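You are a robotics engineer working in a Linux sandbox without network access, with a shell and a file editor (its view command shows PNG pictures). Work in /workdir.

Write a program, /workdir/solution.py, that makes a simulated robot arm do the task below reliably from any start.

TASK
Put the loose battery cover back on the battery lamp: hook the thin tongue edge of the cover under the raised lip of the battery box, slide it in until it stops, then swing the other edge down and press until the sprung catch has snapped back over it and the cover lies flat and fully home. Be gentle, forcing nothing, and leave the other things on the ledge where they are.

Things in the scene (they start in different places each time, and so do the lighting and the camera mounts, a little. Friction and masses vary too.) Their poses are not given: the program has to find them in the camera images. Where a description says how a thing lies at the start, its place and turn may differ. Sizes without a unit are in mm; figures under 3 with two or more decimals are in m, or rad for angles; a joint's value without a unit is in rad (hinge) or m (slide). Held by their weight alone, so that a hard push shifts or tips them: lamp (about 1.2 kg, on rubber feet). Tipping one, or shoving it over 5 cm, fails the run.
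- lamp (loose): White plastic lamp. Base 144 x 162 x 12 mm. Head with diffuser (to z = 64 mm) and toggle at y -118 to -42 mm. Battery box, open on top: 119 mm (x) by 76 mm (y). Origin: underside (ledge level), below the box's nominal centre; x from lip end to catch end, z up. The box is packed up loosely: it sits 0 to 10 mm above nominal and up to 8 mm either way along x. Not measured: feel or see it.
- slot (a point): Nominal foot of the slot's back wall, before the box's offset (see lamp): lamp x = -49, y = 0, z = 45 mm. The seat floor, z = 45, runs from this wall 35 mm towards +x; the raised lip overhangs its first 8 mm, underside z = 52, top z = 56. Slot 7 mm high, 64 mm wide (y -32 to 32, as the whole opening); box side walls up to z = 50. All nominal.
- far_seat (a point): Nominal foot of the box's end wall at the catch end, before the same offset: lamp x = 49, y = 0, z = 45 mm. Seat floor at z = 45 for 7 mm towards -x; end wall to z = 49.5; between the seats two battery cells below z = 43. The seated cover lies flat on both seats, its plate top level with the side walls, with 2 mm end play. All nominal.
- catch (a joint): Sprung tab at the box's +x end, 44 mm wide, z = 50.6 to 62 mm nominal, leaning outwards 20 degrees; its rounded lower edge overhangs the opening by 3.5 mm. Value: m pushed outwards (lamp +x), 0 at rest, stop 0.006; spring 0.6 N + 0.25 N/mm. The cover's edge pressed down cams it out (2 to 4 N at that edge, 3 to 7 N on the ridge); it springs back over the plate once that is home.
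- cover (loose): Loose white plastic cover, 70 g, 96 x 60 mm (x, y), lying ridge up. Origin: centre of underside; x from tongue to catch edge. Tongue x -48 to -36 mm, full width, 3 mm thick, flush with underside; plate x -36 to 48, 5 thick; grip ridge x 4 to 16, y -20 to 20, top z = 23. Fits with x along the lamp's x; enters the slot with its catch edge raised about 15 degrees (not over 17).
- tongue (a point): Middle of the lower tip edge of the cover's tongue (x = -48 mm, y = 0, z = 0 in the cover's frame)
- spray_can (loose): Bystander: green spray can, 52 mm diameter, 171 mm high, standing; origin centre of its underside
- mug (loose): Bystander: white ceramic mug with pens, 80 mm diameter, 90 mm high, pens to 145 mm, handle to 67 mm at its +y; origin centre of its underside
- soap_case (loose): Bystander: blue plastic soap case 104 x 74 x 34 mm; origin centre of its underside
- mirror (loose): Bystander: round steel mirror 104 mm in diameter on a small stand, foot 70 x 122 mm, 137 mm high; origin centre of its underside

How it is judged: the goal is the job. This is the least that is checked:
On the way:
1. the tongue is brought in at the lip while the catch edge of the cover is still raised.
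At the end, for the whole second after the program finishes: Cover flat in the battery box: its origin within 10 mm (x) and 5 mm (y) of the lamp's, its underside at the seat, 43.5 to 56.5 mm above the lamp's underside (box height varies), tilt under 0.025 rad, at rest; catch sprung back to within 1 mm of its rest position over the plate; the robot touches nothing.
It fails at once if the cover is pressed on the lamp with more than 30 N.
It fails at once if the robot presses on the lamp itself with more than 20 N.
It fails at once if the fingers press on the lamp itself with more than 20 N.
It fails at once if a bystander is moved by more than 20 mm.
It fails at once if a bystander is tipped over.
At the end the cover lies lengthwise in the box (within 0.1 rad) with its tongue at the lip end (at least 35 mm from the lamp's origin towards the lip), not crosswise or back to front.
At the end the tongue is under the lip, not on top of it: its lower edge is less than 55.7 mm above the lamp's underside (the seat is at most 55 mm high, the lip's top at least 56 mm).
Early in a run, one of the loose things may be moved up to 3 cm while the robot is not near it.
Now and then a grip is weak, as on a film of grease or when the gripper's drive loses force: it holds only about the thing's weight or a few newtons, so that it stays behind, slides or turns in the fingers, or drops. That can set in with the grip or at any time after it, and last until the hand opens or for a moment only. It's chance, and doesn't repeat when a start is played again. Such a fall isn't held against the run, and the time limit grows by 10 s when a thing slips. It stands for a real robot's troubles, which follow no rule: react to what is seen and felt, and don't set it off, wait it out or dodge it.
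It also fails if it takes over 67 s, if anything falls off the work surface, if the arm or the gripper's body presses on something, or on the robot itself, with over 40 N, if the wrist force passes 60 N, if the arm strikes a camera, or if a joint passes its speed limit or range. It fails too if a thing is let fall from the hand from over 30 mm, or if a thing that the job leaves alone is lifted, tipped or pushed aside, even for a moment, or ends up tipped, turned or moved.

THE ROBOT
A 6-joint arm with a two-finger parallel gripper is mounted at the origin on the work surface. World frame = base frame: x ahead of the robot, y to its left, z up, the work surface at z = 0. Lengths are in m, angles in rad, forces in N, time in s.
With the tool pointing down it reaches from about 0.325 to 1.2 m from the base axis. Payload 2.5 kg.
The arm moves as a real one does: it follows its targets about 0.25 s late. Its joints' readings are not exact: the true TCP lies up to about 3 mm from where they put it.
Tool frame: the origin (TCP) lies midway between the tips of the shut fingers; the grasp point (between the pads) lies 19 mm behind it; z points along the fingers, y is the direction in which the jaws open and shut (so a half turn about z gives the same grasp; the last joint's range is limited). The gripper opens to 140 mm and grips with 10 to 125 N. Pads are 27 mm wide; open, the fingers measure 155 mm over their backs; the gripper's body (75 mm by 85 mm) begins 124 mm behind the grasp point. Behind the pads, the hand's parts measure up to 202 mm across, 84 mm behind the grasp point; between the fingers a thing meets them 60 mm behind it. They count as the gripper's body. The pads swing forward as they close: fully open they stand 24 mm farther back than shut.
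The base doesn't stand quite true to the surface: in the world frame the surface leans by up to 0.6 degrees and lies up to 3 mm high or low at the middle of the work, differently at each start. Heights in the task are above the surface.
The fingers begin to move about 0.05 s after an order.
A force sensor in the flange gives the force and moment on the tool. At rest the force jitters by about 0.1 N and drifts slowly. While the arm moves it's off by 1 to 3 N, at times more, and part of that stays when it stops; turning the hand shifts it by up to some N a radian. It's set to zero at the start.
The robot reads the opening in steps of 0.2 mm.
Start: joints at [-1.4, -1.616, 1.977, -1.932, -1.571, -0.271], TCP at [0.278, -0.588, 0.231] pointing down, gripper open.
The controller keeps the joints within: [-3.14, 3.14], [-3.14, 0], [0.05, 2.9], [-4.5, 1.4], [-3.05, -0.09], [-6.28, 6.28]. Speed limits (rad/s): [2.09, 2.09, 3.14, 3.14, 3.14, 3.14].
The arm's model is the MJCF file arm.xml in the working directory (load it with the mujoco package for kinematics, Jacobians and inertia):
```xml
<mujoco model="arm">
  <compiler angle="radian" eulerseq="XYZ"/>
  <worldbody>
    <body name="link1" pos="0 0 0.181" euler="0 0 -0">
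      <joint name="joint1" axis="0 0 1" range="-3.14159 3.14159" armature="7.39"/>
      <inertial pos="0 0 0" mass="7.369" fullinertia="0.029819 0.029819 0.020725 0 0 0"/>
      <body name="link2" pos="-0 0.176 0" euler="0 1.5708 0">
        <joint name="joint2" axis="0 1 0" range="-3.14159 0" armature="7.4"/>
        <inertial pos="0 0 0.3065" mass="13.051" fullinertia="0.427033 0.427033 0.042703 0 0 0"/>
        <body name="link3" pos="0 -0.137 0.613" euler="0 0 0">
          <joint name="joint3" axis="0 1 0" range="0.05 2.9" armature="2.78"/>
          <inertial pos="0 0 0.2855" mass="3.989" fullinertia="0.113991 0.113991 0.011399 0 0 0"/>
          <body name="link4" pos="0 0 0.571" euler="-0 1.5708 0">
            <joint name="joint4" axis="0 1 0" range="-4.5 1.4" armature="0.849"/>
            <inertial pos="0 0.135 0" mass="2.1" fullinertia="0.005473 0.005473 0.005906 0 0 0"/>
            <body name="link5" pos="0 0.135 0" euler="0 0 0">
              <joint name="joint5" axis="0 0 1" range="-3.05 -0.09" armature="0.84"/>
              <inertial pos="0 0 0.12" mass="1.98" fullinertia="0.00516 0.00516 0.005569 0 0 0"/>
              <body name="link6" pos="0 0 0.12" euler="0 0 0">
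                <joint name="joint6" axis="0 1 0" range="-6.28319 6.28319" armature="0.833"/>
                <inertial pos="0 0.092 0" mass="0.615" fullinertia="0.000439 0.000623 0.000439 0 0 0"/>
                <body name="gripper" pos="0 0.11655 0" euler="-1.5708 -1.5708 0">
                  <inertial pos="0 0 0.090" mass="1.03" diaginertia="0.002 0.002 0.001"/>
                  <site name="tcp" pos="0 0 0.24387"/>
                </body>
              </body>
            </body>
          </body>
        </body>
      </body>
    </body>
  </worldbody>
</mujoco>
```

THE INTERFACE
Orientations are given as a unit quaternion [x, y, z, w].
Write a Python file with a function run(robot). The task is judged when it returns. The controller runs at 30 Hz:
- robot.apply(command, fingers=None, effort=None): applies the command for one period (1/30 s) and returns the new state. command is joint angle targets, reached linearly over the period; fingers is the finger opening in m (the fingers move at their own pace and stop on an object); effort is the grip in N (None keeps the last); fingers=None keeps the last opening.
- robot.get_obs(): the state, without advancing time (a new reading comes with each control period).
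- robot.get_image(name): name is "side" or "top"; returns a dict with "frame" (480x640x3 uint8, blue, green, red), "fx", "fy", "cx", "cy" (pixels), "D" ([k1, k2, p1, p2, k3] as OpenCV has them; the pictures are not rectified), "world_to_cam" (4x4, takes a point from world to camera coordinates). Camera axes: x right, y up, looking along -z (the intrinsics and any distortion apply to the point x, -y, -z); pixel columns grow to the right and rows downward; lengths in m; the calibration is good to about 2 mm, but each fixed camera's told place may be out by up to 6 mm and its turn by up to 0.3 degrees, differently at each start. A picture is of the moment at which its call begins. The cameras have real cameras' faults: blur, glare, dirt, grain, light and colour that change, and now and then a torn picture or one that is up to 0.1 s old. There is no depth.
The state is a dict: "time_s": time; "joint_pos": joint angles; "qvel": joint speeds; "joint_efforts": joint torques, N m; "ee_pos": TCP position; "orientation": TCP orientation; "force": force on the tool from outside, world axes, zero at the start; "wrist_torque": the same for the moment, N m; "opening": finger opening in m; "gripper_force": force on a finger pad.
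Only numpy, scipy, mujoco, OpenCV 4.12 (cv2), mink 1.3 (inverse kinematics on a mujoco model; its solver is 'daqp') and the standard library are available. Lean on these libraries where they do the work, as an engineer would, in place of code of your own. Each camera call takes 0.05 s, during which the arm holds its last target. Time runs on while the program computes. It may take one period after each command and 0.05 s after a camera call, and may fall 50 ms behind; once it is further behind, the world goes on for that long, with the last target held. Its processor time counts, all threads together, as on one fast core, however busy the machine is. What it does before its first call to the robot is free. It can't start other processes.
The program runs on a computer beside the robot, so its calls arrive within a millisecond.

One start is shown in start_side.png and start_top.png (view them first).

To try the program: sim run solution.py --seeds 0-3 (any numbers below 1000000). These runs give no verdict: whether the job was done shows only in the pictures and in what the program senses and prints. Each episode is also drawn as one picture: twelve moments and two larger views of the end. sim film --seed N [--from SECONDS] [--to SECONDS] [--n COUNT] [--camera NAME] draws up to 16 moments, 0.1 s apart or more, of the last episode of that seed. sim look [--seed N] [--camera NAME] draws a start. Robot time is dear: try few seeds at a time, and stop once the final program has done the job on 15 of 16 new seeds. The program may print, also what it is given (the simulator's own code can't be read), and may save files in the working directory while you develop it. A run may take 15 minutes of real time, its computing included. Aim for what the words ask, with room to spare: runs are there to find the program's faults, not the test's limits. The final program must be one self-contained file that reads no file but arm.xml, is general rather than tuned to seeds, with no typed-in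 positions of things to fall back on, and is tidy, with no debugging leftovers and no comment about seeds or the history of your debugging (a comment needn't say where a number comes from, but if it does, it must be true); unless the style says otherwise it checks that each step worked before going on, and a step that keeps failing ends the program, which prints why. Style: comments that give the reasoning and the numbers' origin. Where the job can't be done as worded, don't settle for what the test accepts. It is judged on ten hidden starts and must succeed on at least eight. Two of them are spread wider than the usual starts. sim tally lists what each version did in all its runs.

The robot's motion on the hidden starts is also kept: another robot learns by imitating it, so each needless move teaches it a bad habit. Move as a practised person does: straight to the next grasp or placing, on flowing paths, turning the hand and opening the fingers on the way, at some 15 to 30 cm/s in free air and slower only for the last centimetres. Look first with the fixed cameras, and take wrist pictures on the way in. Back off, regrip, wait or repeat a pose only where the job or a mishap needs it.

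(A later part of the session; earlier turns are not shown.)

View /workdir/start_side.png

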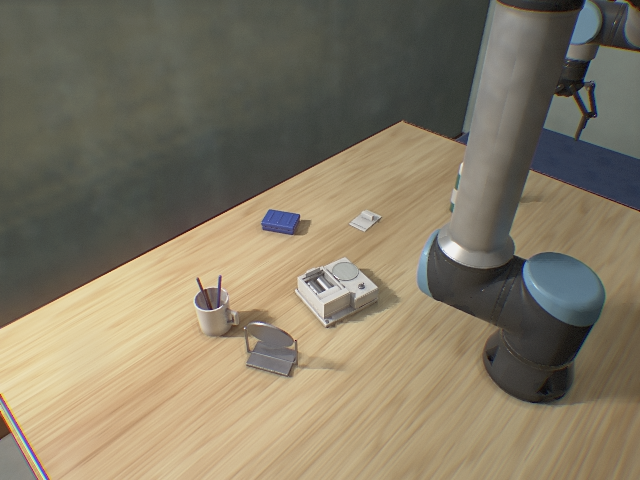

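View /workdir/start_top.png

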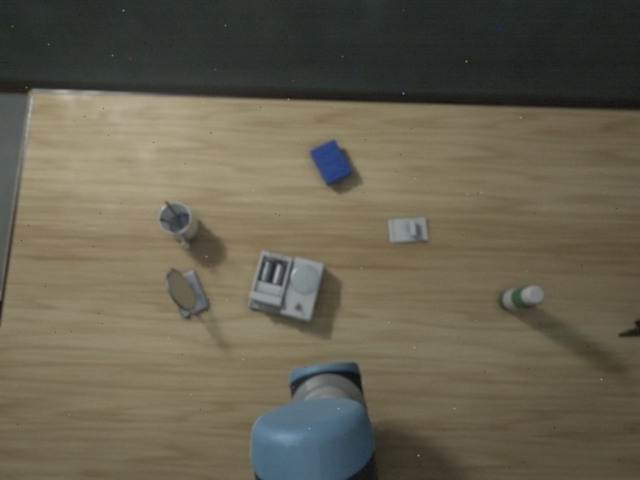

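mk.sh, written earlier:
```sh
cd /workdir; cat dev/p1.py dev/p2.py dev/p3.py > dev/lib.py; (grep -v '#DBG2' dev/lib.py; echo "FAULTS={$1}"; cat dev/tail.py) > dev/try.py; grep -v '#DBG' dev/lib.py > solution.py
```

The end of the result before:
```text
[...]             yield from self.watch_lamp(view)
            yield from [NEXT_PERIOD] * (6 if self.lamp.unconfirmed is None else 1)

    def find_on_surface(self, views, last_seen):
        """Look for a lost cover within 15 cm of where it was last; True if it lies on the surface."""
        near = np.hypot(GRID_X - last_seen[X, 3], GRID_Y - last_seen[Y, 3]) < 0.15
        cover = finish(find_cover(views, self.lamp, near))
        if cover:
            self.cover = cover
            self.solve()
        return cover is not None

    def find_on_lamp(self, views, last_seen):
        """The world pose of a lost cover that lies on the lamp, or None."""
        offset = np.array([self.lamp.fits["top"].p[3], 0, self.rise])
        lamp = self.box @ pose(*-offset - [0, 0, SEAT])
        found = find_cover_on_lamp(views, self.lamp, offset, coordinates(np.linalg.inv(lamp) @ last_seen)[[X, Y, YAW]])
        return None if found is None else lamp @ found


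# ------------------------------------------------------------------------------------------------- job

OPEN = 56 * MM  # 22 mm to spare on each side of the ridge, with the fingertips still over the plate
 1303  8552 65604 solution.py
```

```bash
cd /workdir && cat solution.py | sed -n 1,660p
```

```bash
cd /workdir && awk 'length>120{print FILENAME": "FNR": "$0}' dev/p1.py dev/p2.py dev/p3.py; cat dev/mk.sh; wc -l dev/p*.py; sim tally | tail -40
```

```text
"""Put the battery cover back on the lamp.

The fixed cameras may each be a centimetre out, while the cover has 2 mm to spare on either side. So the
pictures bring the cover to within a few millimetres, and the rest is felt: one corner of the tongue is
set on the seat, slid to the side wall, levelled, slid under the lip to the stop, and the far edge is
swung down and pressed home. Lengths are in m and angles in rad; sizes of parts are from the task
description unless a comment says otherwise.
"""
import time
from collections import deque, namedtuple

import cv2
import mink
import mujoco
import numpy as np
from scipy.ndimage import maximum_filter
from scipy.optimize import approx_fprime
from scipy.spatial import ConvexHull
from scipy.spatial.transform import Rotation

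cv2.setNumThreads(1)  # the processor time of all threads counts, so more threads gain nothing
MM = 1e-3
DEG = np.pi / 180
X, Y, Z, YAW, PITCH, ROLL = range(6)


class Mishap(Exception):
    """A step did not work; the text says how."""


class Astray(Mishap):
    """The hand met something in free air, or met nothing where it should have."""


class Lost(Mishap):
    """The cover is not in the fingers, or not where they were to take it."""


def pose(x=0.0, y=0.0, z=0.0, yaw=0.0, pitch=0.0, roll=0.0):
    """4x4 pose. Positive pitch raises the +x end, positive roll raises the +y side."""
    T = np.eye(4)
    T[:3, :3] = Rotation.from_euler("ZYX", [yaw, -pitch, roll]).as_matrix()
    T[:3, 3] = x, y, z
    return T


def coordinates(T):
    """The six numbers from which pose() makes T."""
    return np.r_[T[:3, 3], Rotation.from_matrix(T[:3, :3]).as_euler("ZYX") * [1, -1, 1]]


def place(T, points):
    return np.asarray(points) @ T[:3, :3].T + T[:3, 3]


def wrap(angle):
    return (angle + np.pi) % (2 * np.pi) - np.pi


# ---------------------------------------------------------------------------------------------- shapes
# A solid is a list of upright prisms, written in mm. Faces with the same name share a colour. "Loose"
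# parts can shift against the rest: the battery box on the lamp, the fingers on the cover.

Part = namedtuple("Part", "name top outline z loose")


def block(name, x, y, z, top=None, loose=False):
    outline = np.array([[x[0], y[0]], [x[1], y[0]], [x[1], y[1]], [x[0], y[1]]])
    return Part(name, top or name, outline * MM, np.array(z) * MM, loose)


def disc(name, x, y, radius, z):
    a = np.arange(16) * np.pi / 8
    outline = np.c_[x + radius * np.cos(a), y + radius * np.sin(a)]
    return Part(name, name + " top", outline * MM, np.array(z) * MM, False)


# The head's outline, diffuser and toggle were measured in the cameras' pictures. The cells are drawn as
# narrow strips, so that a glint along a cell gets a colour of its own and does not pull at the pose.
LAMP = [
    block("base", (-72, 72), (-119, 42), (3, 12)),
    block("white", (-70, 70), (-117, -44), (12, 47)),
    disc("diffuser", 22, -81, 36, (47, 50)),
    disc("toggle", -45, -82, 6, (47, 52)),
    block("white", (-61, 58), (-38, 38), (12, 45), loose=True),
    *[block(f"cells {y}", (-14, 42), (y, y + 8), (45, 45), loose=True) for y in range(-32, 32, 8)],
    block("white", (-41, 58), (32, 38), (45, 50), loose=True),
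    block("wall", (-41, 58), (-38, -32), (45, 50), "white", loose=True),
    block("end wall", (49, 58), (-32, 32), (45, 49.5), loose=True),
    block("white", (-61, -41), (-38, 38), (45, 56), loose=True),
    block("catch", (47, 52), (-22, 22), (50.6, 62), loose=True),
]
# The step behind the tongue shows as a dark line, and the ridge shades the plate beside it.
COVER = [
    block("plate", (-48, -38), (-30, 30), (0, 3)),
    block("plate", (-38, -36), (-30, 30), (0, 3), "step"),
    block("plate", (-36, 48), (-30, 30), (0, 5)),
    block("plate", (-5, 4), (-24, 24), (5, 5), "shade a"),
    block("plate", (16, 28), (-24, 24), (5, 5), "shade b"),
    block("ridge", (4, 16), (-20, 20), (5, 23), "plate"),
]
HELD_COVER = COVER + [
    block("finger", (-4, 4), (-12, 12), (6.5, 60), loose=True),
    block("finger", (16, 24), (-12, 12), (6.5, 60), loose=True),
]
SEAT = 45 * MM  # nominal height of the seat floor
PLATE = 5 * MM  # thickness of the cover's plate
GRIP = pose(10 * MM, 0, 6.5 * MM)  # fingertips in the cover's frame: astride the ridge, just off the plate


def corners_of(solid):
    return np.vstack([np.c_[part.outline, np.full(len(part.outline), z)] for part in solid for z in part.z])


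def visible_faces(solid, T, eye):
    """The faces that a solid at T turns to the eye, far ones first, each as (colour name, corners, loose)."""
    eye = (eye - T[:3, 3]) @ T[:3, :3]
    low = np.array([[*part.outline.min(0), part.z[0]] for part in solid])
    high = np.array([[*part.outline.max(0), part.z[1]] for part in solid])
    # A part is behind another if a plane parts them and the eye is on the other's side of it.
    apart = high[:, None] <= low[None] + 1e-9
    behind = ((apart & (eye > high)[:, None]) | (apart.transpose(1, 0, 2) & (eye < low)[:, None])).any(2)
    behind &= ~behind.T
    left, faces = list(range(len(solid))), []
    while left:
        name, top, outline, (z0, z1), loose = solid[left.pop(np.argmin(behind[np.ix_(left, left)].sum(0)))]
        for i, (a, b) in enumerate(zip(outline, np.roll(outline, -1, 0))):
            if z1 > z0 and (eye[0] - a[0]) * (b[1] - a[1]) > (eye[1] - a[1]) * (b[0] - a[0]):
                corners = np.array([[*a, z0], [*b, z0], [*b, z1], [*a, z1]])
                faces.append(((name, i if len(outline) == 4 else 0), corners, loose))
        faces.append((top, np.c_[outline, np.full(len(outline), z1)], loose))
    return faces


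# A model turns parameters into the solid's pose and a function that moves its loose corners.

def lamp_model(p):
    """x, y, yaw, and the box's offset along and up. Raising the box leaves its foot on the base."""
    return pose(p[0], p[1], 0, p[2]), lambda c: c + [p[3], 0, 0] + np.outer(c[:, Z] > 20 * MM, [0, 0, p[4]])


def cover_model(p):
    """x, y, yaw."""
    return pose(p[0], p[1], 0, p[2]), lambda c: c


# -------------------------------------------------------------------------------------------- pictures
# Long computations are generators that yield every few milliseconds, so they can run while the arm moves.

CELL = 5 * MM  # of the plan views, which span the working area in front of the arm
GRID_X, GRID_Y = np.meshgrid(np.arange(0.25, 1.0, CELL), np.arange(-0.55, 0.55, CELL))
BLUR = {"top": 1.2, "side": 0.6}  # pixels, judged from the pictures


class View:
    """A camera's picture, divided by the local colour of the wood so that the lighting drops out.

    `bright` is 1 on bare wood. `white` (blue less red) is 0 on wood, lit or shaded, and high on plastic.
    `clear` is 0 where the arm is in the way.
    """

    def __init__(self, name, shots, arm, earlier=None):
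        self.name, self.hand = name, arm.hand
        T = np.diag([1.0, -1.0, -1.0]) @ np.asarray(shots[0]["world_to_cam"])[:3]
        self.R, self.t = T[:, :3], T[:, 3]
        self.eye = -self.R.T @ self.t
        self.focal = np.array([shots[0]["fx"], shots[0]["fy"]])
        self.centre = np.array([shots[0]["cx"], shots[0]["cy"]])
        self.D = np.asarray(shots[0]["D"], float)
        frame = shots[0]["frame"]
        if len(shots) == 3:  # the median of three drops grain and a torn picture
            b, c = shots[1]["frame"], shots[2]["frame"]
            frame = np.maximum(np.minimum(frame, b), np.minimum(np.maximum(frame, b), c))
        self.clear = np.ones(frame.shape[:2], np.uint8)
        self.clear = self.clear_of(arm)
        small = cv2.resize(frame, None, fx=1 / 8, fy=1 / 8, interpolation=cv2.INTER_AREA)
        if earlier is not None:
            small = np.where(self.clear[4::8, 4::8, None], small, earlier.wood)
        self.wood = cv2.medianBlur(small, 21)
        relative = frame / cv2.resize(self.wood.astype(np.float32) + 2, frame.shape[1::-1])
        mix = np.float32([[1 / 3, 1 / 3, 1 / 3], [2, 0, -2], [0, 0, 1]])
        self.bright, self.white, self.red = cv2.split(cv2.transform(relative, mix))

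    def project(self, points):
        c = points @ self.R.T + self.t
        n = c[..., :2] / c[..., 2:]
        r2 = (n * n).sum(-1, keepdims=True)
        # The tangential terms are left out: they amount to less than a tenth of a pixel.
        return n * (1 + r2 * (self.D[0] + r2 * (self.D[1] + r2 * self.D[4]))) * self.focal + self.centre

    def sample(self, image, points):
        uv = self.project(points).astype(np.float32)
        return cv2.remap(image, uv, None, cv2.INTER_LINEAR, borderMode=cv2.BORDER_REPLICATE)

    def plan(self, image, z):
        """The picture as a map of the plane at height z."""
        return self.sample(image, np.dstack([GRID_X, GRID_Y, np.full_like(GRID_X, z)]))

    def silhouette(self, points, grow=0):
        mask = np.zeros_like(self.clear)
        cv2.fillConvexPoly(mask, cv2.convexHull(np.round(self.project(points)).astype(np.int32)), 1)
        return (cv2.dilate if grow >= 0 else cv2.erode)(mask, np.ones((2 * abs(grow) + 1,) * 2, np.uint8))

    def clear_of(self, arm):
        """1 where the arm, as it stands now, leaves this camera's view free (the fingertips apart)."""
        clear = 1 - self.silhouette(arm.linkage)
        for point in arm.spine:
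            c = self.R @ point + self.t
            radius = 0.11 if point[Z] < 0.25 and np.hypot(*point[:2]) < 0.25 else 0.07  # the shoulder is thicker
            if c[Z] > 0.2:
                centre = np.int32(c[:2] / c[Z] * self.focal + self.centre)
                cv2.circle(clear, centre, int(radius * self.focal[0] / c[Z]), 0, -1)
        return clear


class Patch:
    """Draws a solid over its part of a picture, giving each face the colour that fits the picture best."""

    FINE = 3  # subpixels per pixel
    SECTORS = 12  # the ground round the solid is coloured in sectors, which take up its shadow

    def __init__(self, view, faces, T, margin, clear):
        self.view = view
        names = {}
        self.labels = [names.setdefault(name, len(names) + self.SECTORS) for name, _, _ in faces]
        self.count = len(names) + self.SECTORS
        self.ends = np.cumsum([0] + [len(corners) for _, corners, _ in faces])
        self.corners = np.vstack([corners for _, corners, _ in faces])
        self.loose = np.concatenate([np.full((len(corners), 1), loose) for _, corners, loose in faces])
        uv = view.project(place(T, self.corners))
        self.origin = np.floor(uv.min(0) - margin).astype(int)
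        self.w, self.h = np.ceil(uv.max(0) + margin).astype(int) - self.origin
        at = np.ix_(np.clip(self.origin[1] + np.arange(self.h), 0, clear.shape[0] - 1),
                    np.clip(self.origin[0] + np.arange(self.w), 0, clear.shape[1] - 1))
        self.data = np.c_[view.bright[at].ravel(), view.white[at].ravel()]
        self.clear = clear[at].ravel()
        y, x = np.mgrid[:self.h * self.FINE, :self.w * self.FINE]
        self.slots = (y // self.FINE * self.w + x // self.FINE).ravel() * self.count
        turn = np.arctan2(y - y.mean(), x - x.mean()) / (2 * np.pi)
        self.ground = (np.floor(turn * self.SECTORS) % self.SECTORS).astype(np.uint8)

    def draw(self, T, shift):
        uv = self.view.project(place(T, np.where(self.loose, shift(self.corners), self.corners)))
        uv = np.round(((uv - self.origin + 0.5) * self.FINE - 0.5) * 16).astype(np.int32)
        labels = self.ground.copy()
        for label, a, b in zip(self.labels, self.ends, self.ends[1:]):
            cv2.fillConvexPoly(labels, uv[a:b], label, shift=4)
        return labels

    def colour(self, labels):
        """Choose the colours, playing down pixels that fit badly. False if too little is in view."""
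        share = np.bincount(self.slots + labels.ravel(), minlength=self.w * self.h * self.count)
        share = share.astype(np.float32).reshape(self.h, self.w, -1) / self.FINE ** 2
        inside = (share[..., :self.SECTORS].sum(2) < 0.5).astype(np.uint8)
        near = cv2.dilate(inside, cv2.getStructuringElement(cv2.MORPH_ELLIPSE, (9, 9))).ravel()
        self.used = np.flatnonzero(near & self.clear)
        if len(self.used) <= 0.35 * near.sum():
            return False
        self.share = cv2.GaussianBlur(share, (0, 0), BLUR[self.view.name]).reshape(-1, self.count)[self.used]
        data = self.data[self.used] - self.data[self.used].mean(0)
        self.weight = np.ones(len(data), np.float32)
        for _ in range(2):
            colours = self.solve(data)
            self.rest = data - self.share @ colours
            error = (self.rest ** 2).sum(1)
            self.noise = 3 * np.median(error) + 1e-4
            self.weight = 1 / (1 + error / self.noise)
        self.palette = np.zeros((1, 256, 2), np.float32)
        self.palette[0, :self.count] = colours
        self.explained = 1 - error.sum() / (data ** 2).sum()
        return True

    def solve(self, values):
        weighted = self.share.T * self.weight
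        return np.linalg.solve(weighted @ self.share + 0.3 * np.eye(self.count), weighted @ values)

    def paint(self, labels):
        image = cv2.LUT(cv2.merge([labels, labels]), self.palette)
        image = cv2.resize(image, (self.w, self.h), interpolation=cv2.INTER_AREA)
        return cv2.GaussianBlur(image, (0, 0), BLUR[self.view.name]).reshape(-1, 2)[self.used]


def refine(patches, start, unit, spread, strides):
    """Adjust parameters until the drawings match the pictures: (parameters, their standard deviations).

    `patches` pairs each Patch with its model. Gauss-Newton, coarse to fine. A `unit` of each parameter
    moves the drawing by about a millimetre, and `spread` says how many units the start may be out.
    Returns None if too little is in view.
    """
    unit, prior = np.asarray(unit), np.diag(1 / np.asarray(spread, float) ** 2)
    d = np.zeros(len(unit))
    for stride in strides:
        H, pull = prior, -prior @ d
        for patch, model in patches:
            yield
            if not patch.colour(patch.draw(*model(start + d * unit))):
                return None
            slopes = []
            for step in np.eye(len(unit)) * stride:
                yield
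                ahead, back = (patch.paint(patch.draw(*model(start + (d + s) * unit))) for s in (step, -step))
                slopes.append((ahead - back) / (2 * stride))
            J = np.stack(slopes, -1).reshape(len(patch.used), -1)
            J = (J - patch.share @ patch.solve(J)).reshape(-1, len(unit))  # what recolouring can't imitate
            W = J.T * np.repeat(patch.weight, 2) / (10 * patch.noise)  # some ten neighbouring pixels err together
            H, pull = H + W @ J, pull + W @ patch.rest.ravel()
        # Playing down misfits shortens the steps while the drawing is far off, so those are stretched.
        d = d + np.linalg.solve(H, pull) * (1.5 if stride > 1 else 1)
    return start + d * unit, np.sqrt(np.diag(np.linalg.inv(H))) * unit


Fit = namedtuple("Fit", "p sigma explained view")  # `explained` is the share of the picture's variance
< truncated lines 313-374 >
...el, start, [MM, MM, MM, MM, 1.5 * DEG], [9, 9, 6, 4, 4], clear,
                           strides=(4, 4, 4, 3, 2, 1.5, 1, 1))
    return found, found and model(found.p)[0]


# ------------------------------------------------------------------------------------------------- arm

PERIOD = 1 / 30
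SHUTTER = 0.05  # a camera call holds the arm's target this long
NEXT_PERIOD = object()  # yielded by a background job that has nothing to do for now


def finish(job):
    """Run a generator to its end at once and return its result."""
    try:
        while True:
            next(job)
    except StopIteration as end:
        return end.value


class Arm:
    """Steers a chosen point of the hand in a chosen frame, and lets a job think and look in between.

    The hand's frame is at the TCP, with z up the fingers and x along the jaws' travel, so that it lines
    up with the frame of a cover held by its ridge.
    """

    def __init__(self, robot):
        self.robot = robot
        self.model = mujoco.MjModel.from_xml_path("arm.xml")
        self.data = mujoco.MjData(self.model)
        self.ik = mink.Configuration(self.model)
        self.task = mink.FrameTask("tcp", "site", position_cost=1.0, orientation_cost=1.0)
        self.limits = [mink.ConfigurationLimit(self.model)]
        self.tool = np.array([[0, 1, 0, 0], [1, 0, 0, 0], [0, 0, -1, 0], [0, 0, 0, 1.0]])
        self.forces = deque(maxlen=12)
        self.fingers = self.effort = self.job = self.wanted = self.shot = None
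        self.read(robot.get_obs())
        self.ik.update(np.asarray(self.obs["joint_pos"]))
        self.frame, self.point, self.aim = np.eye(4), np.eye(4), coordinates(self.hand)

    def read(self, obs):
        self.obs = obs
        self.forces.append(np.array(obs["force"]))
        tcp = np.eye(4)
        tcp[:3, :3], tcp[:3, 3] = Rotation.from_quat(obs["orientation"]).as_matrix(), obs["ee_pos"]
        self.hand = tcp @ self.tool.T
        self.empty = obs["opening"] < 5 * MM  # shut on nothing; the 12 mm ridge reads about 10, as the pads give
        if not self.empty:
            self.last_full = self.hand  # so this is where the hand was when it lost the cover

    @property
    def spine(self):
        """Points along the middle of the links, from the base to the gripper's body."""
        self.data.qpos[:] = self.obs["joint_pos"]
        mujoco.mj_kinematics(self.model, self.data)
        origins, axes = self.data.xpos, self.data.xmat.reshape(-1, 3, 3)
        elbow = origins[2] + 0.613 * axes[2][:, Z]  # the upper arm's length in arm.xml
        knots = [*origins[:3], elbow, *origins[3:], place(self.hand, [0, 0, 0.19])]
        return np.vstack([np.linspace(a, b, 2 + int(np.linalg.norm(b - a) / 0.04)) for a, b in zip(knots, knots[1:])])

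    @property
    def linkage(self):
        """Corners of a hull round the fingers' links, from 45 mm above the tips (sizes from pictures)."""
        half = self.obs["opening"] / 2
        levels = (half + 0.016, 0.016, 0.045), (half + 0.045, 0.02, 0.09), (half + 0.06, 0.035, 0.16)
        return place(self.hand, [[i * x, j * y, z] for x, y, z in levels for i in (-1, 1) for j in (-1, 1)])

    def steer(self, frame, point):
        """From now on `aim` is the pose in `frame` of the frame in which the hand's pose is `point`."""
        target = self.frame @ pose(*self.aim) @ self.point
        self.frame, self.point = frame, point
        self.aim = coordinates(np.linalg.inv(frame) @ target @ np.linalg.inv(point))

    def swap_jaws(self):
        """Turn the hand's frame by half a turn: the same grasp with the jaws' roles exchanged."""
        self.steer(np.eye(4), np.eye(4))
        self.aim = coordinates(pose(*self.aim) @ pose(yaw=np.pi))
        self.tool = pose(yaw=np.pi) @ self.tool
        self.hand = self.hand @ pose(yaw=np.pi)

    @property
    def at(self):
        """Where the steered point really is."""
        return coordinates(np.linalg.inv(self.frame) @ self.hand @ np.linalg.inv(self.point))

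    @property
    def dt(self):
        """How far along a path the next target should be. The time that a picture takes is made up half
        before it and half after, which keeps the motion even."""
        return PERIOD + SHUTTER / 2 * ((self.wanted is not None) + (self.shot is not None))

    def force(self, samples=2):
        """The latest force, in the steering frame's axes."""
        return np.mean(list(self.forces)[-samples:], 0) @ self.frame[:3, :3]

    def force_before(self):
        """The force 0.2 to 0.4 s ago. The sensor's zero wanders, so a touch shows against this."""
        return np.mean(list(self.forces)[:6], 0) @ self.frame[:3, :3]

    def expect(self, force):
        """Take this as the force of the recent past, so that the last touch does not colour the next."""
        self.forces.extend([self.frame[:3, :3] @ force] * self.forces.maxlen)

    def step(self):
        """Send `aim` for one period, then take the picture the job wants, or let it think."""
        self.task.set_target(mink.SE3.from_matrix(self.frame @ pose(*self.aim) @ self.point @ self.tool))
        for _ in range(2):
            velocity = mink.solve_ik(self.ik, [self.task], 1.0, "daqp", damping=1e-9, limits=self.limits)
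            self.ik.integrate_inplace(velocity, 1.0)
        self.read(self.robot.apply(self.ik.q.copy(), self.fingers, self.effort))
        self.shot = self.wanted and self.robot.get_image(self.wanted)
        self.wanted = None
        deadline = time.process_time() + 0.5 * PERIOD  # the other half is for the job's last slice and the IK
        while self.job and self.wanted is None and time.process_time() < deadline:
            request = next(self.job, StopIteration)
            if request is NEXT_PERIOD:
                break
            if request is StopIteration:
                self.job = None
            else:
                self.wanted = request

    def start(self, job):
        """Run a generator in the background. When it yields a camera's name, it resumes with `shot` set."""
        self.job, self.wanted = job, None

    def wait(self, seconds):
        for _ in range(round(seconds / PERIOD)):
            self.step()

    def travel(self, controls, turn=(0.0, 0.8), end_speed=0.005, until=None):
        """Follow a Bezier curve from `aim` at up to 0.28 m/s, slowing to `end_speed` at its end.

        controls() gives the curve's further control points, the last of them the goal. It is asked again
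        each period, so the goal can follow what the cameras see. The hand turns during the part of the
        curve given by `turn`. Once until() is true the arm brakes. Returns whether it got to the end.
        """
        start = self.aim.copy()
        points = eased = np.array(controls())
        u = np.linspace(0, 1, 81)[:, None]
        blend = np.clip((u - turn[0]) / (turn[1] - turn[0]), 0, 1)
        blend = blend * blend * (3 - 2 * blend)
        done, speed, braking = 0.0, 0.0, False
        self.expect(self.force())
        while True:
            dt, latest = self.dt, np.array(controls())
            eased = eased + (latest - eased) * 0.35  # two stages, so that a new goal is taken up smoothly
            points = points + (eased - points) * 0.35
            curve = np.vstack([start, points])[:, None, :3]
            while len(curve) > 1:
                curve = curve[:-1] + (curve[1:] - curve[:-1]) * u
            path = np.c_[curve[0], start[3:] + (points[-1, 3:] - start[3:]) * blend]
            # A radian counts as 0.14 m, which keeps the turn under 2 rad/s (the wrist's limit is 3.14).
            steps = np.linalg.norm(np.diff(path, axis=0) * [1, 1, 1, 0.14, 0.14, 0.14], axis=1)
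            length = np.r_[0, np.cumsum(steps + 1e-9)]
            gone = np.interp(done, u[:, 0], length)
            left = length[-1] - gone
            # The arm lags by 0.25 s, so it can keep to a slowing-down that is no sharper than that.
            speed = min(speed + (-1.2 if braking else 0.7) * dt, 0.28, end_speed + min(left / 0.25, np.sqrt(left)))
            if speed <= 0:
                return False
            done = np.interp(gone + speed * dt, length, u[:, 0])
            self.aim = np.array([np.interp(done, u[:, 0], column) for column in path.T])
            self.step()
            # In free air the reading changed by up to 5 N in trials; a fast arm gets a wider margin.
            if np.linalg.norm(self.force() - self.force_before()) > (12 if speed > 0.08 else 8):
                self.aim[:3] = self.at[:3]
                raise Astray("the hand ran into something")
            braking = braking or bool(until and until())
            if done == 1 and np.abs(latest - points)[-1, :3].max() < MM:
                return not braking

    def glide(self, goal, seconds, each=None):
        """A short, smooth, straight move; each() is called every period."""
        start = self.aim.copy()
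        for u in np.linspace(0, 1, round(seconds / PERIOD) + 1)[1:]:
            self.aim = start + (goal - start) * u * u * (3 - 2 * u)
            self.step()
            if each:
                each()

    def feel(self, axis, speed, limit, threshold, each=None):
        """Creep down a coordinate until something pushes back by `threshold` N (upwards, for the roll).

        Returns where that happened, with the target drawn back to there, or None at `limit`.
        """
        while self.at[axis] > limit:
            self.aim[axis] -= speed * self.dt
            self.step()
            if each:
                each()
            if (self.force() - self.force_before())[Z if axis == ROLL else axis] > threshold:
                self.aim[axis] = self.at[axis]
                return self.aim[axis]
        self.aim[axis] = limit
        return None


# ----------------------------------------------------------------------------------------------- scene

LAMP_UNIT = np.array([MM, MM, 0.7 * DEG, MM, MM])
COVER_UNIT = np.array([MM, MM, 1.5 * DEG])
UNDERSIDE = np.array([[x, y, 0] for x in range(-48, 49, 4) for y in range(-30, 31, 4)]) * MM  # of the cover


class Thing:
    """The lamp or the cover: how each camera first saw it, and how it has moved since (x, y, yaw)."""

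    def __init__(self, solid, model, unit, fits):
        self.solid, self.model, self.unit = solid, model, unit
        self.fits = {found.view.name: found for found in fits}
        self.corners = corners_of(solid)
        self.moved, self.moved_weight = np.zeros(3), np.zeros(3)
        self.unconfirmed = None  # a move that only one picture has shown so far
        weights = [1 / (found.sigma[2] ** 2 + (0.3 * DEG) ** 2) for found in fits]  # a camera's turn errs too
        self.yaw = np.average([found.p[2] for found in fits], weights=weights)

    def landmark(self, found):
        """The point that stands for the thing: the middle of the box's seat, or of the cover."""
        T, shift = self.model(found.p)
        return place(T, shift(np.array([[0, 0, SEAT if self.solid is LAMP else PLATE]])))[0]

    def outline(self, view, grow):
        p = self.fits.get(view.name, next(iter(self.fits.values()))).p
        return view.silhouette(place(self.model(np.r_[p[:3] + self.moved, p[3:]])[0], self.corners), grow)

    def best_camera(self, arm):
        """The side camera, which is the sharper, unless the arm hides much more of the thing from it."""
        share = {name: found.view.clear_of(arm)[self.outline(found.view, 2) > 0].mean()
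                 for name, found in self.fits.items()}
        name = max(share, key=lambda name: share[name] + 0.3 * (name == "side"))
        return name if share[name] > 0.5 else None

    def follow(self, view, clear):
        """See whether the thing has been moved: slide its first picture over the new one, then refit."""
        first, reach = self.fits[view.name], 17  # 3 cm is up to 15 pixels
        earlier, self.unconfirmed = self.unconfirmed, None
        patch = first.view.silhouette(place(self.model(first.p)[0], self.corners), 3) & first.view.clear
        rows, columns = (index[::1 + patch.sum() // 700] for index in np.nonzero(patch))

        def around(image):
            padded = cv2.copyMakeBorder(image, *[reach] * 4, cv2.BORDER_REPLICATE)
            return np.lib.stride_tricks.sliding_window_view(padded, (2 * reach + 1,) * 2)[rows, columns]

        misfit = (np.abs(around(view.bright) - first.view.bright[rows, columns, None, None])
                  + np.abs(around(view.white) - first.view.white[rows, columns, None, None]))
        yield
        seen = around(clear)
        cost = ((np.minimum(misfit, 0.6) * seen).sum(0) + 10) / (seen.sum(0) + 10)
        slide = np.array(np.unravel_index(cost.argmin(), cost.shape))[::-1] - reach
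        if not slide.any() and not self.moved.any():
            return
        uv = view.project(self.landmark(first) + np.array([[0, 0, 0], [MM, 0, 0], [0, MM, 0]]))
        start = first.p.copy()
        start[:3] += [*np.linalg.solve((uv[1:] - uv[0]).T, slide) * MM, self.moved[2]]
        spread = [6, 6, 12, 0.1, 0.1][:len(start)]
        found = yield from fit(view, self.solid, self.model, start, self.unit, spread, clear)
        if found is None or found.explained < first.explained - 0.2:
            return
        moved, weight = (found.p - first.p)[:3], 1 / found.sigma[:3] ** 2
        tolerance = 3 * self.unit[:3] + 2 * found.sigma[:3]
        if np.any(np.abs(moved - self.moved) > tolerance):  # a picture may be torn, so two must agree
            if earlier is not None and np.all(np.abs(moved - earlier) < tolerance):
                self.moved, self.moved_weight = moved, weight
            else:
                self.unconfirmed = moved
        elif self.moved.any():
            self.moved_weight = self.moved_weight + weight
            self.moved = self.moved + (moved - self.moved) * weight / self.moved_weight


def find_lamp(views):
    """The lamp is the big white rectangle seen from above; its dark cells tell which way it is turned."""
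    top, angles = views["top"], np.arange(0, 180, 6) * DEG
    middle, score = peak((yield from rectangle_scores(top.plan(top.white, 0.04), 71, 80, angles)), angles)
    if score < 0.6:
        raise Mishap("the lamp is not to be seen")
    u, v = np.meshgrid(np.arange(-60, 61, 4.0), np.arange(-112, 37, 4.0))
    pattern = -soft_box(u, v, (-14, 42), (-32, 32)) - 0.4 * (np.hypot(u - 22, v + 81) < 36)
    points = np.dstack([u, v, np.full_like(u, 48)]) * MM
    turns = [pose(*middle[:2], 0, middle[2] + k * np.pi / 2) @ pose(y=39 * MM) for k in range(4)]
    matt = [cv2.morphologyEx(view.bright, cv2.MORPH_OPEN, np.ones((5, 5), np.uint8)) for view in views.values()]
    T = max(turns, key=lambda T: sum(np.corrcoef(view.sample(image, place(T, points)).ravel(), pattern.ravel())[0, 1]
                                     for view, image in zip(views.values(), matt)))
    start = np.r_[coordinates(T)[[X, Y, YAW]], 0, 5 * MM]
```

```text
dev/p1.py: 318:     patch = Patch(view, visible_faces(solid, T, view.eye), T, 5 + 2 * strides[0], view.clear if clear is None else clear)
dev/p3.py: 65:         print('   follow', view.name, slide, np.round(moved / [MM, MM, DEG], 1), round(float(found.explained), 2), round(float(first.explained), 2))  #DBG
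dev/p3.py: 100:         rough.append((yield from fit(side, LAMP, lamp_model, start, LAMP_UNIT, [9, 9, 1, 0.1, 0.1], strides=(5, 5, 4, 3))))
dev/p3.py: 151:             print('   cover', np.round(middle / [MM, MM, DEG]), 'sc %.2f ev %.2f tint %.2f ex %.2f merit %.2f' % (score, evidence, tint, np.mean([f.explained for f in fits]), merit), len(fits))  #DBG
dev/p3.py: 210:             print('   on lamp', np.round(start / [MM, MM, MM, DEG, DEG, DEG]), np.round(result[0] / [MM, MM, MM, DEG, DEG, DEG]), np.round(results[-1][:2], 3))  #DBG
dev/p3.py: 325:             yield from self.lamp.follow(view, view.clear & (1 - view.silhouette(self.held_corners(view, HELD_COVER), 4)))
dev/p3.py: 342:             if found: print('   held %.1f' % self.arm.obs['time_s'], np.round(found.p / [MM, MM, MM, MM, DEG], 1), round(float(found.explained), 2))  #DBG2
cd /workdir; cat dev/p1.py dev/p2.py dev/p3.py > dev/lib.py; (grep -v '#DBG2' dev/lib.py; echo "FAULTS={$1}"; cat dev/tail.py) > dev/try.py; grep -v '#DBG' dev/lib.py > solution.py
  376 dev/p1.py
  289 dev/p1_vision.py
  195 dev/p2.py
  742 dev/p3.py
 1602 total
version 1, dev/grab.py: 2 runs, on seeds 0-1; peak wrist force 0 N, highest fall 0 mm, largest shift of a thing to be left alone 0 mm
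version 2, dev/grab.py: 41 runs, on seeds 2-11,110,200-229; peak wrist force 0 N, highest fall 0 mm, largest shift of a thing to be left alone 0 mm
version 3, dev/e1.py: 2 runs, on seeds 2-3; peak wrist force 31 N, highest fall 0 mm, largest shift of a thing to be left alone 0 mm
version 4, dev/try.py: 2 runs, on seeds 2-3; peak wrist force 17 N, highest fall 0 mm, largest shift of a thing to be left alone 0 mm
version 5, dev/try.py: 8 runs, on seeds 4-11; peak wrist force 55 N, highest fall 0 mm, largest shift of a thing to be left alone 0 mm
version 6, dev/try.py: 5 runs, on seeds 2-6; peak wrist force 12 N, highest fall 73 mm, largest shift of a thing to be left alone 0 mm
version 7, dev/try.py: 6 runs, on seeds 2-7; peak wrist force 14 N, highest fall 55 mm, largest shift of a thing to be left alone 0 mm
version 8, dev/try.py: 12 runs, on seeds 100-111; peak wrist force 75 N, highest fall 0 mm, largest shift of a thing to be left alone 3 mm
version 9, dev/try.py: 6 runs, on seeds 2,6-7,110,212,217; peak wrist force 13 N, highest fall 22 mm, largest shift of a thing to be left alone 2 mm
version 10, dev/try.py: 3 runs, on seeds 2-4; peak wrist force 17 N, highest fall 1 mm, largest shift of a thing to be left alone 0 mm
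The program as it stands hasn't run.
```

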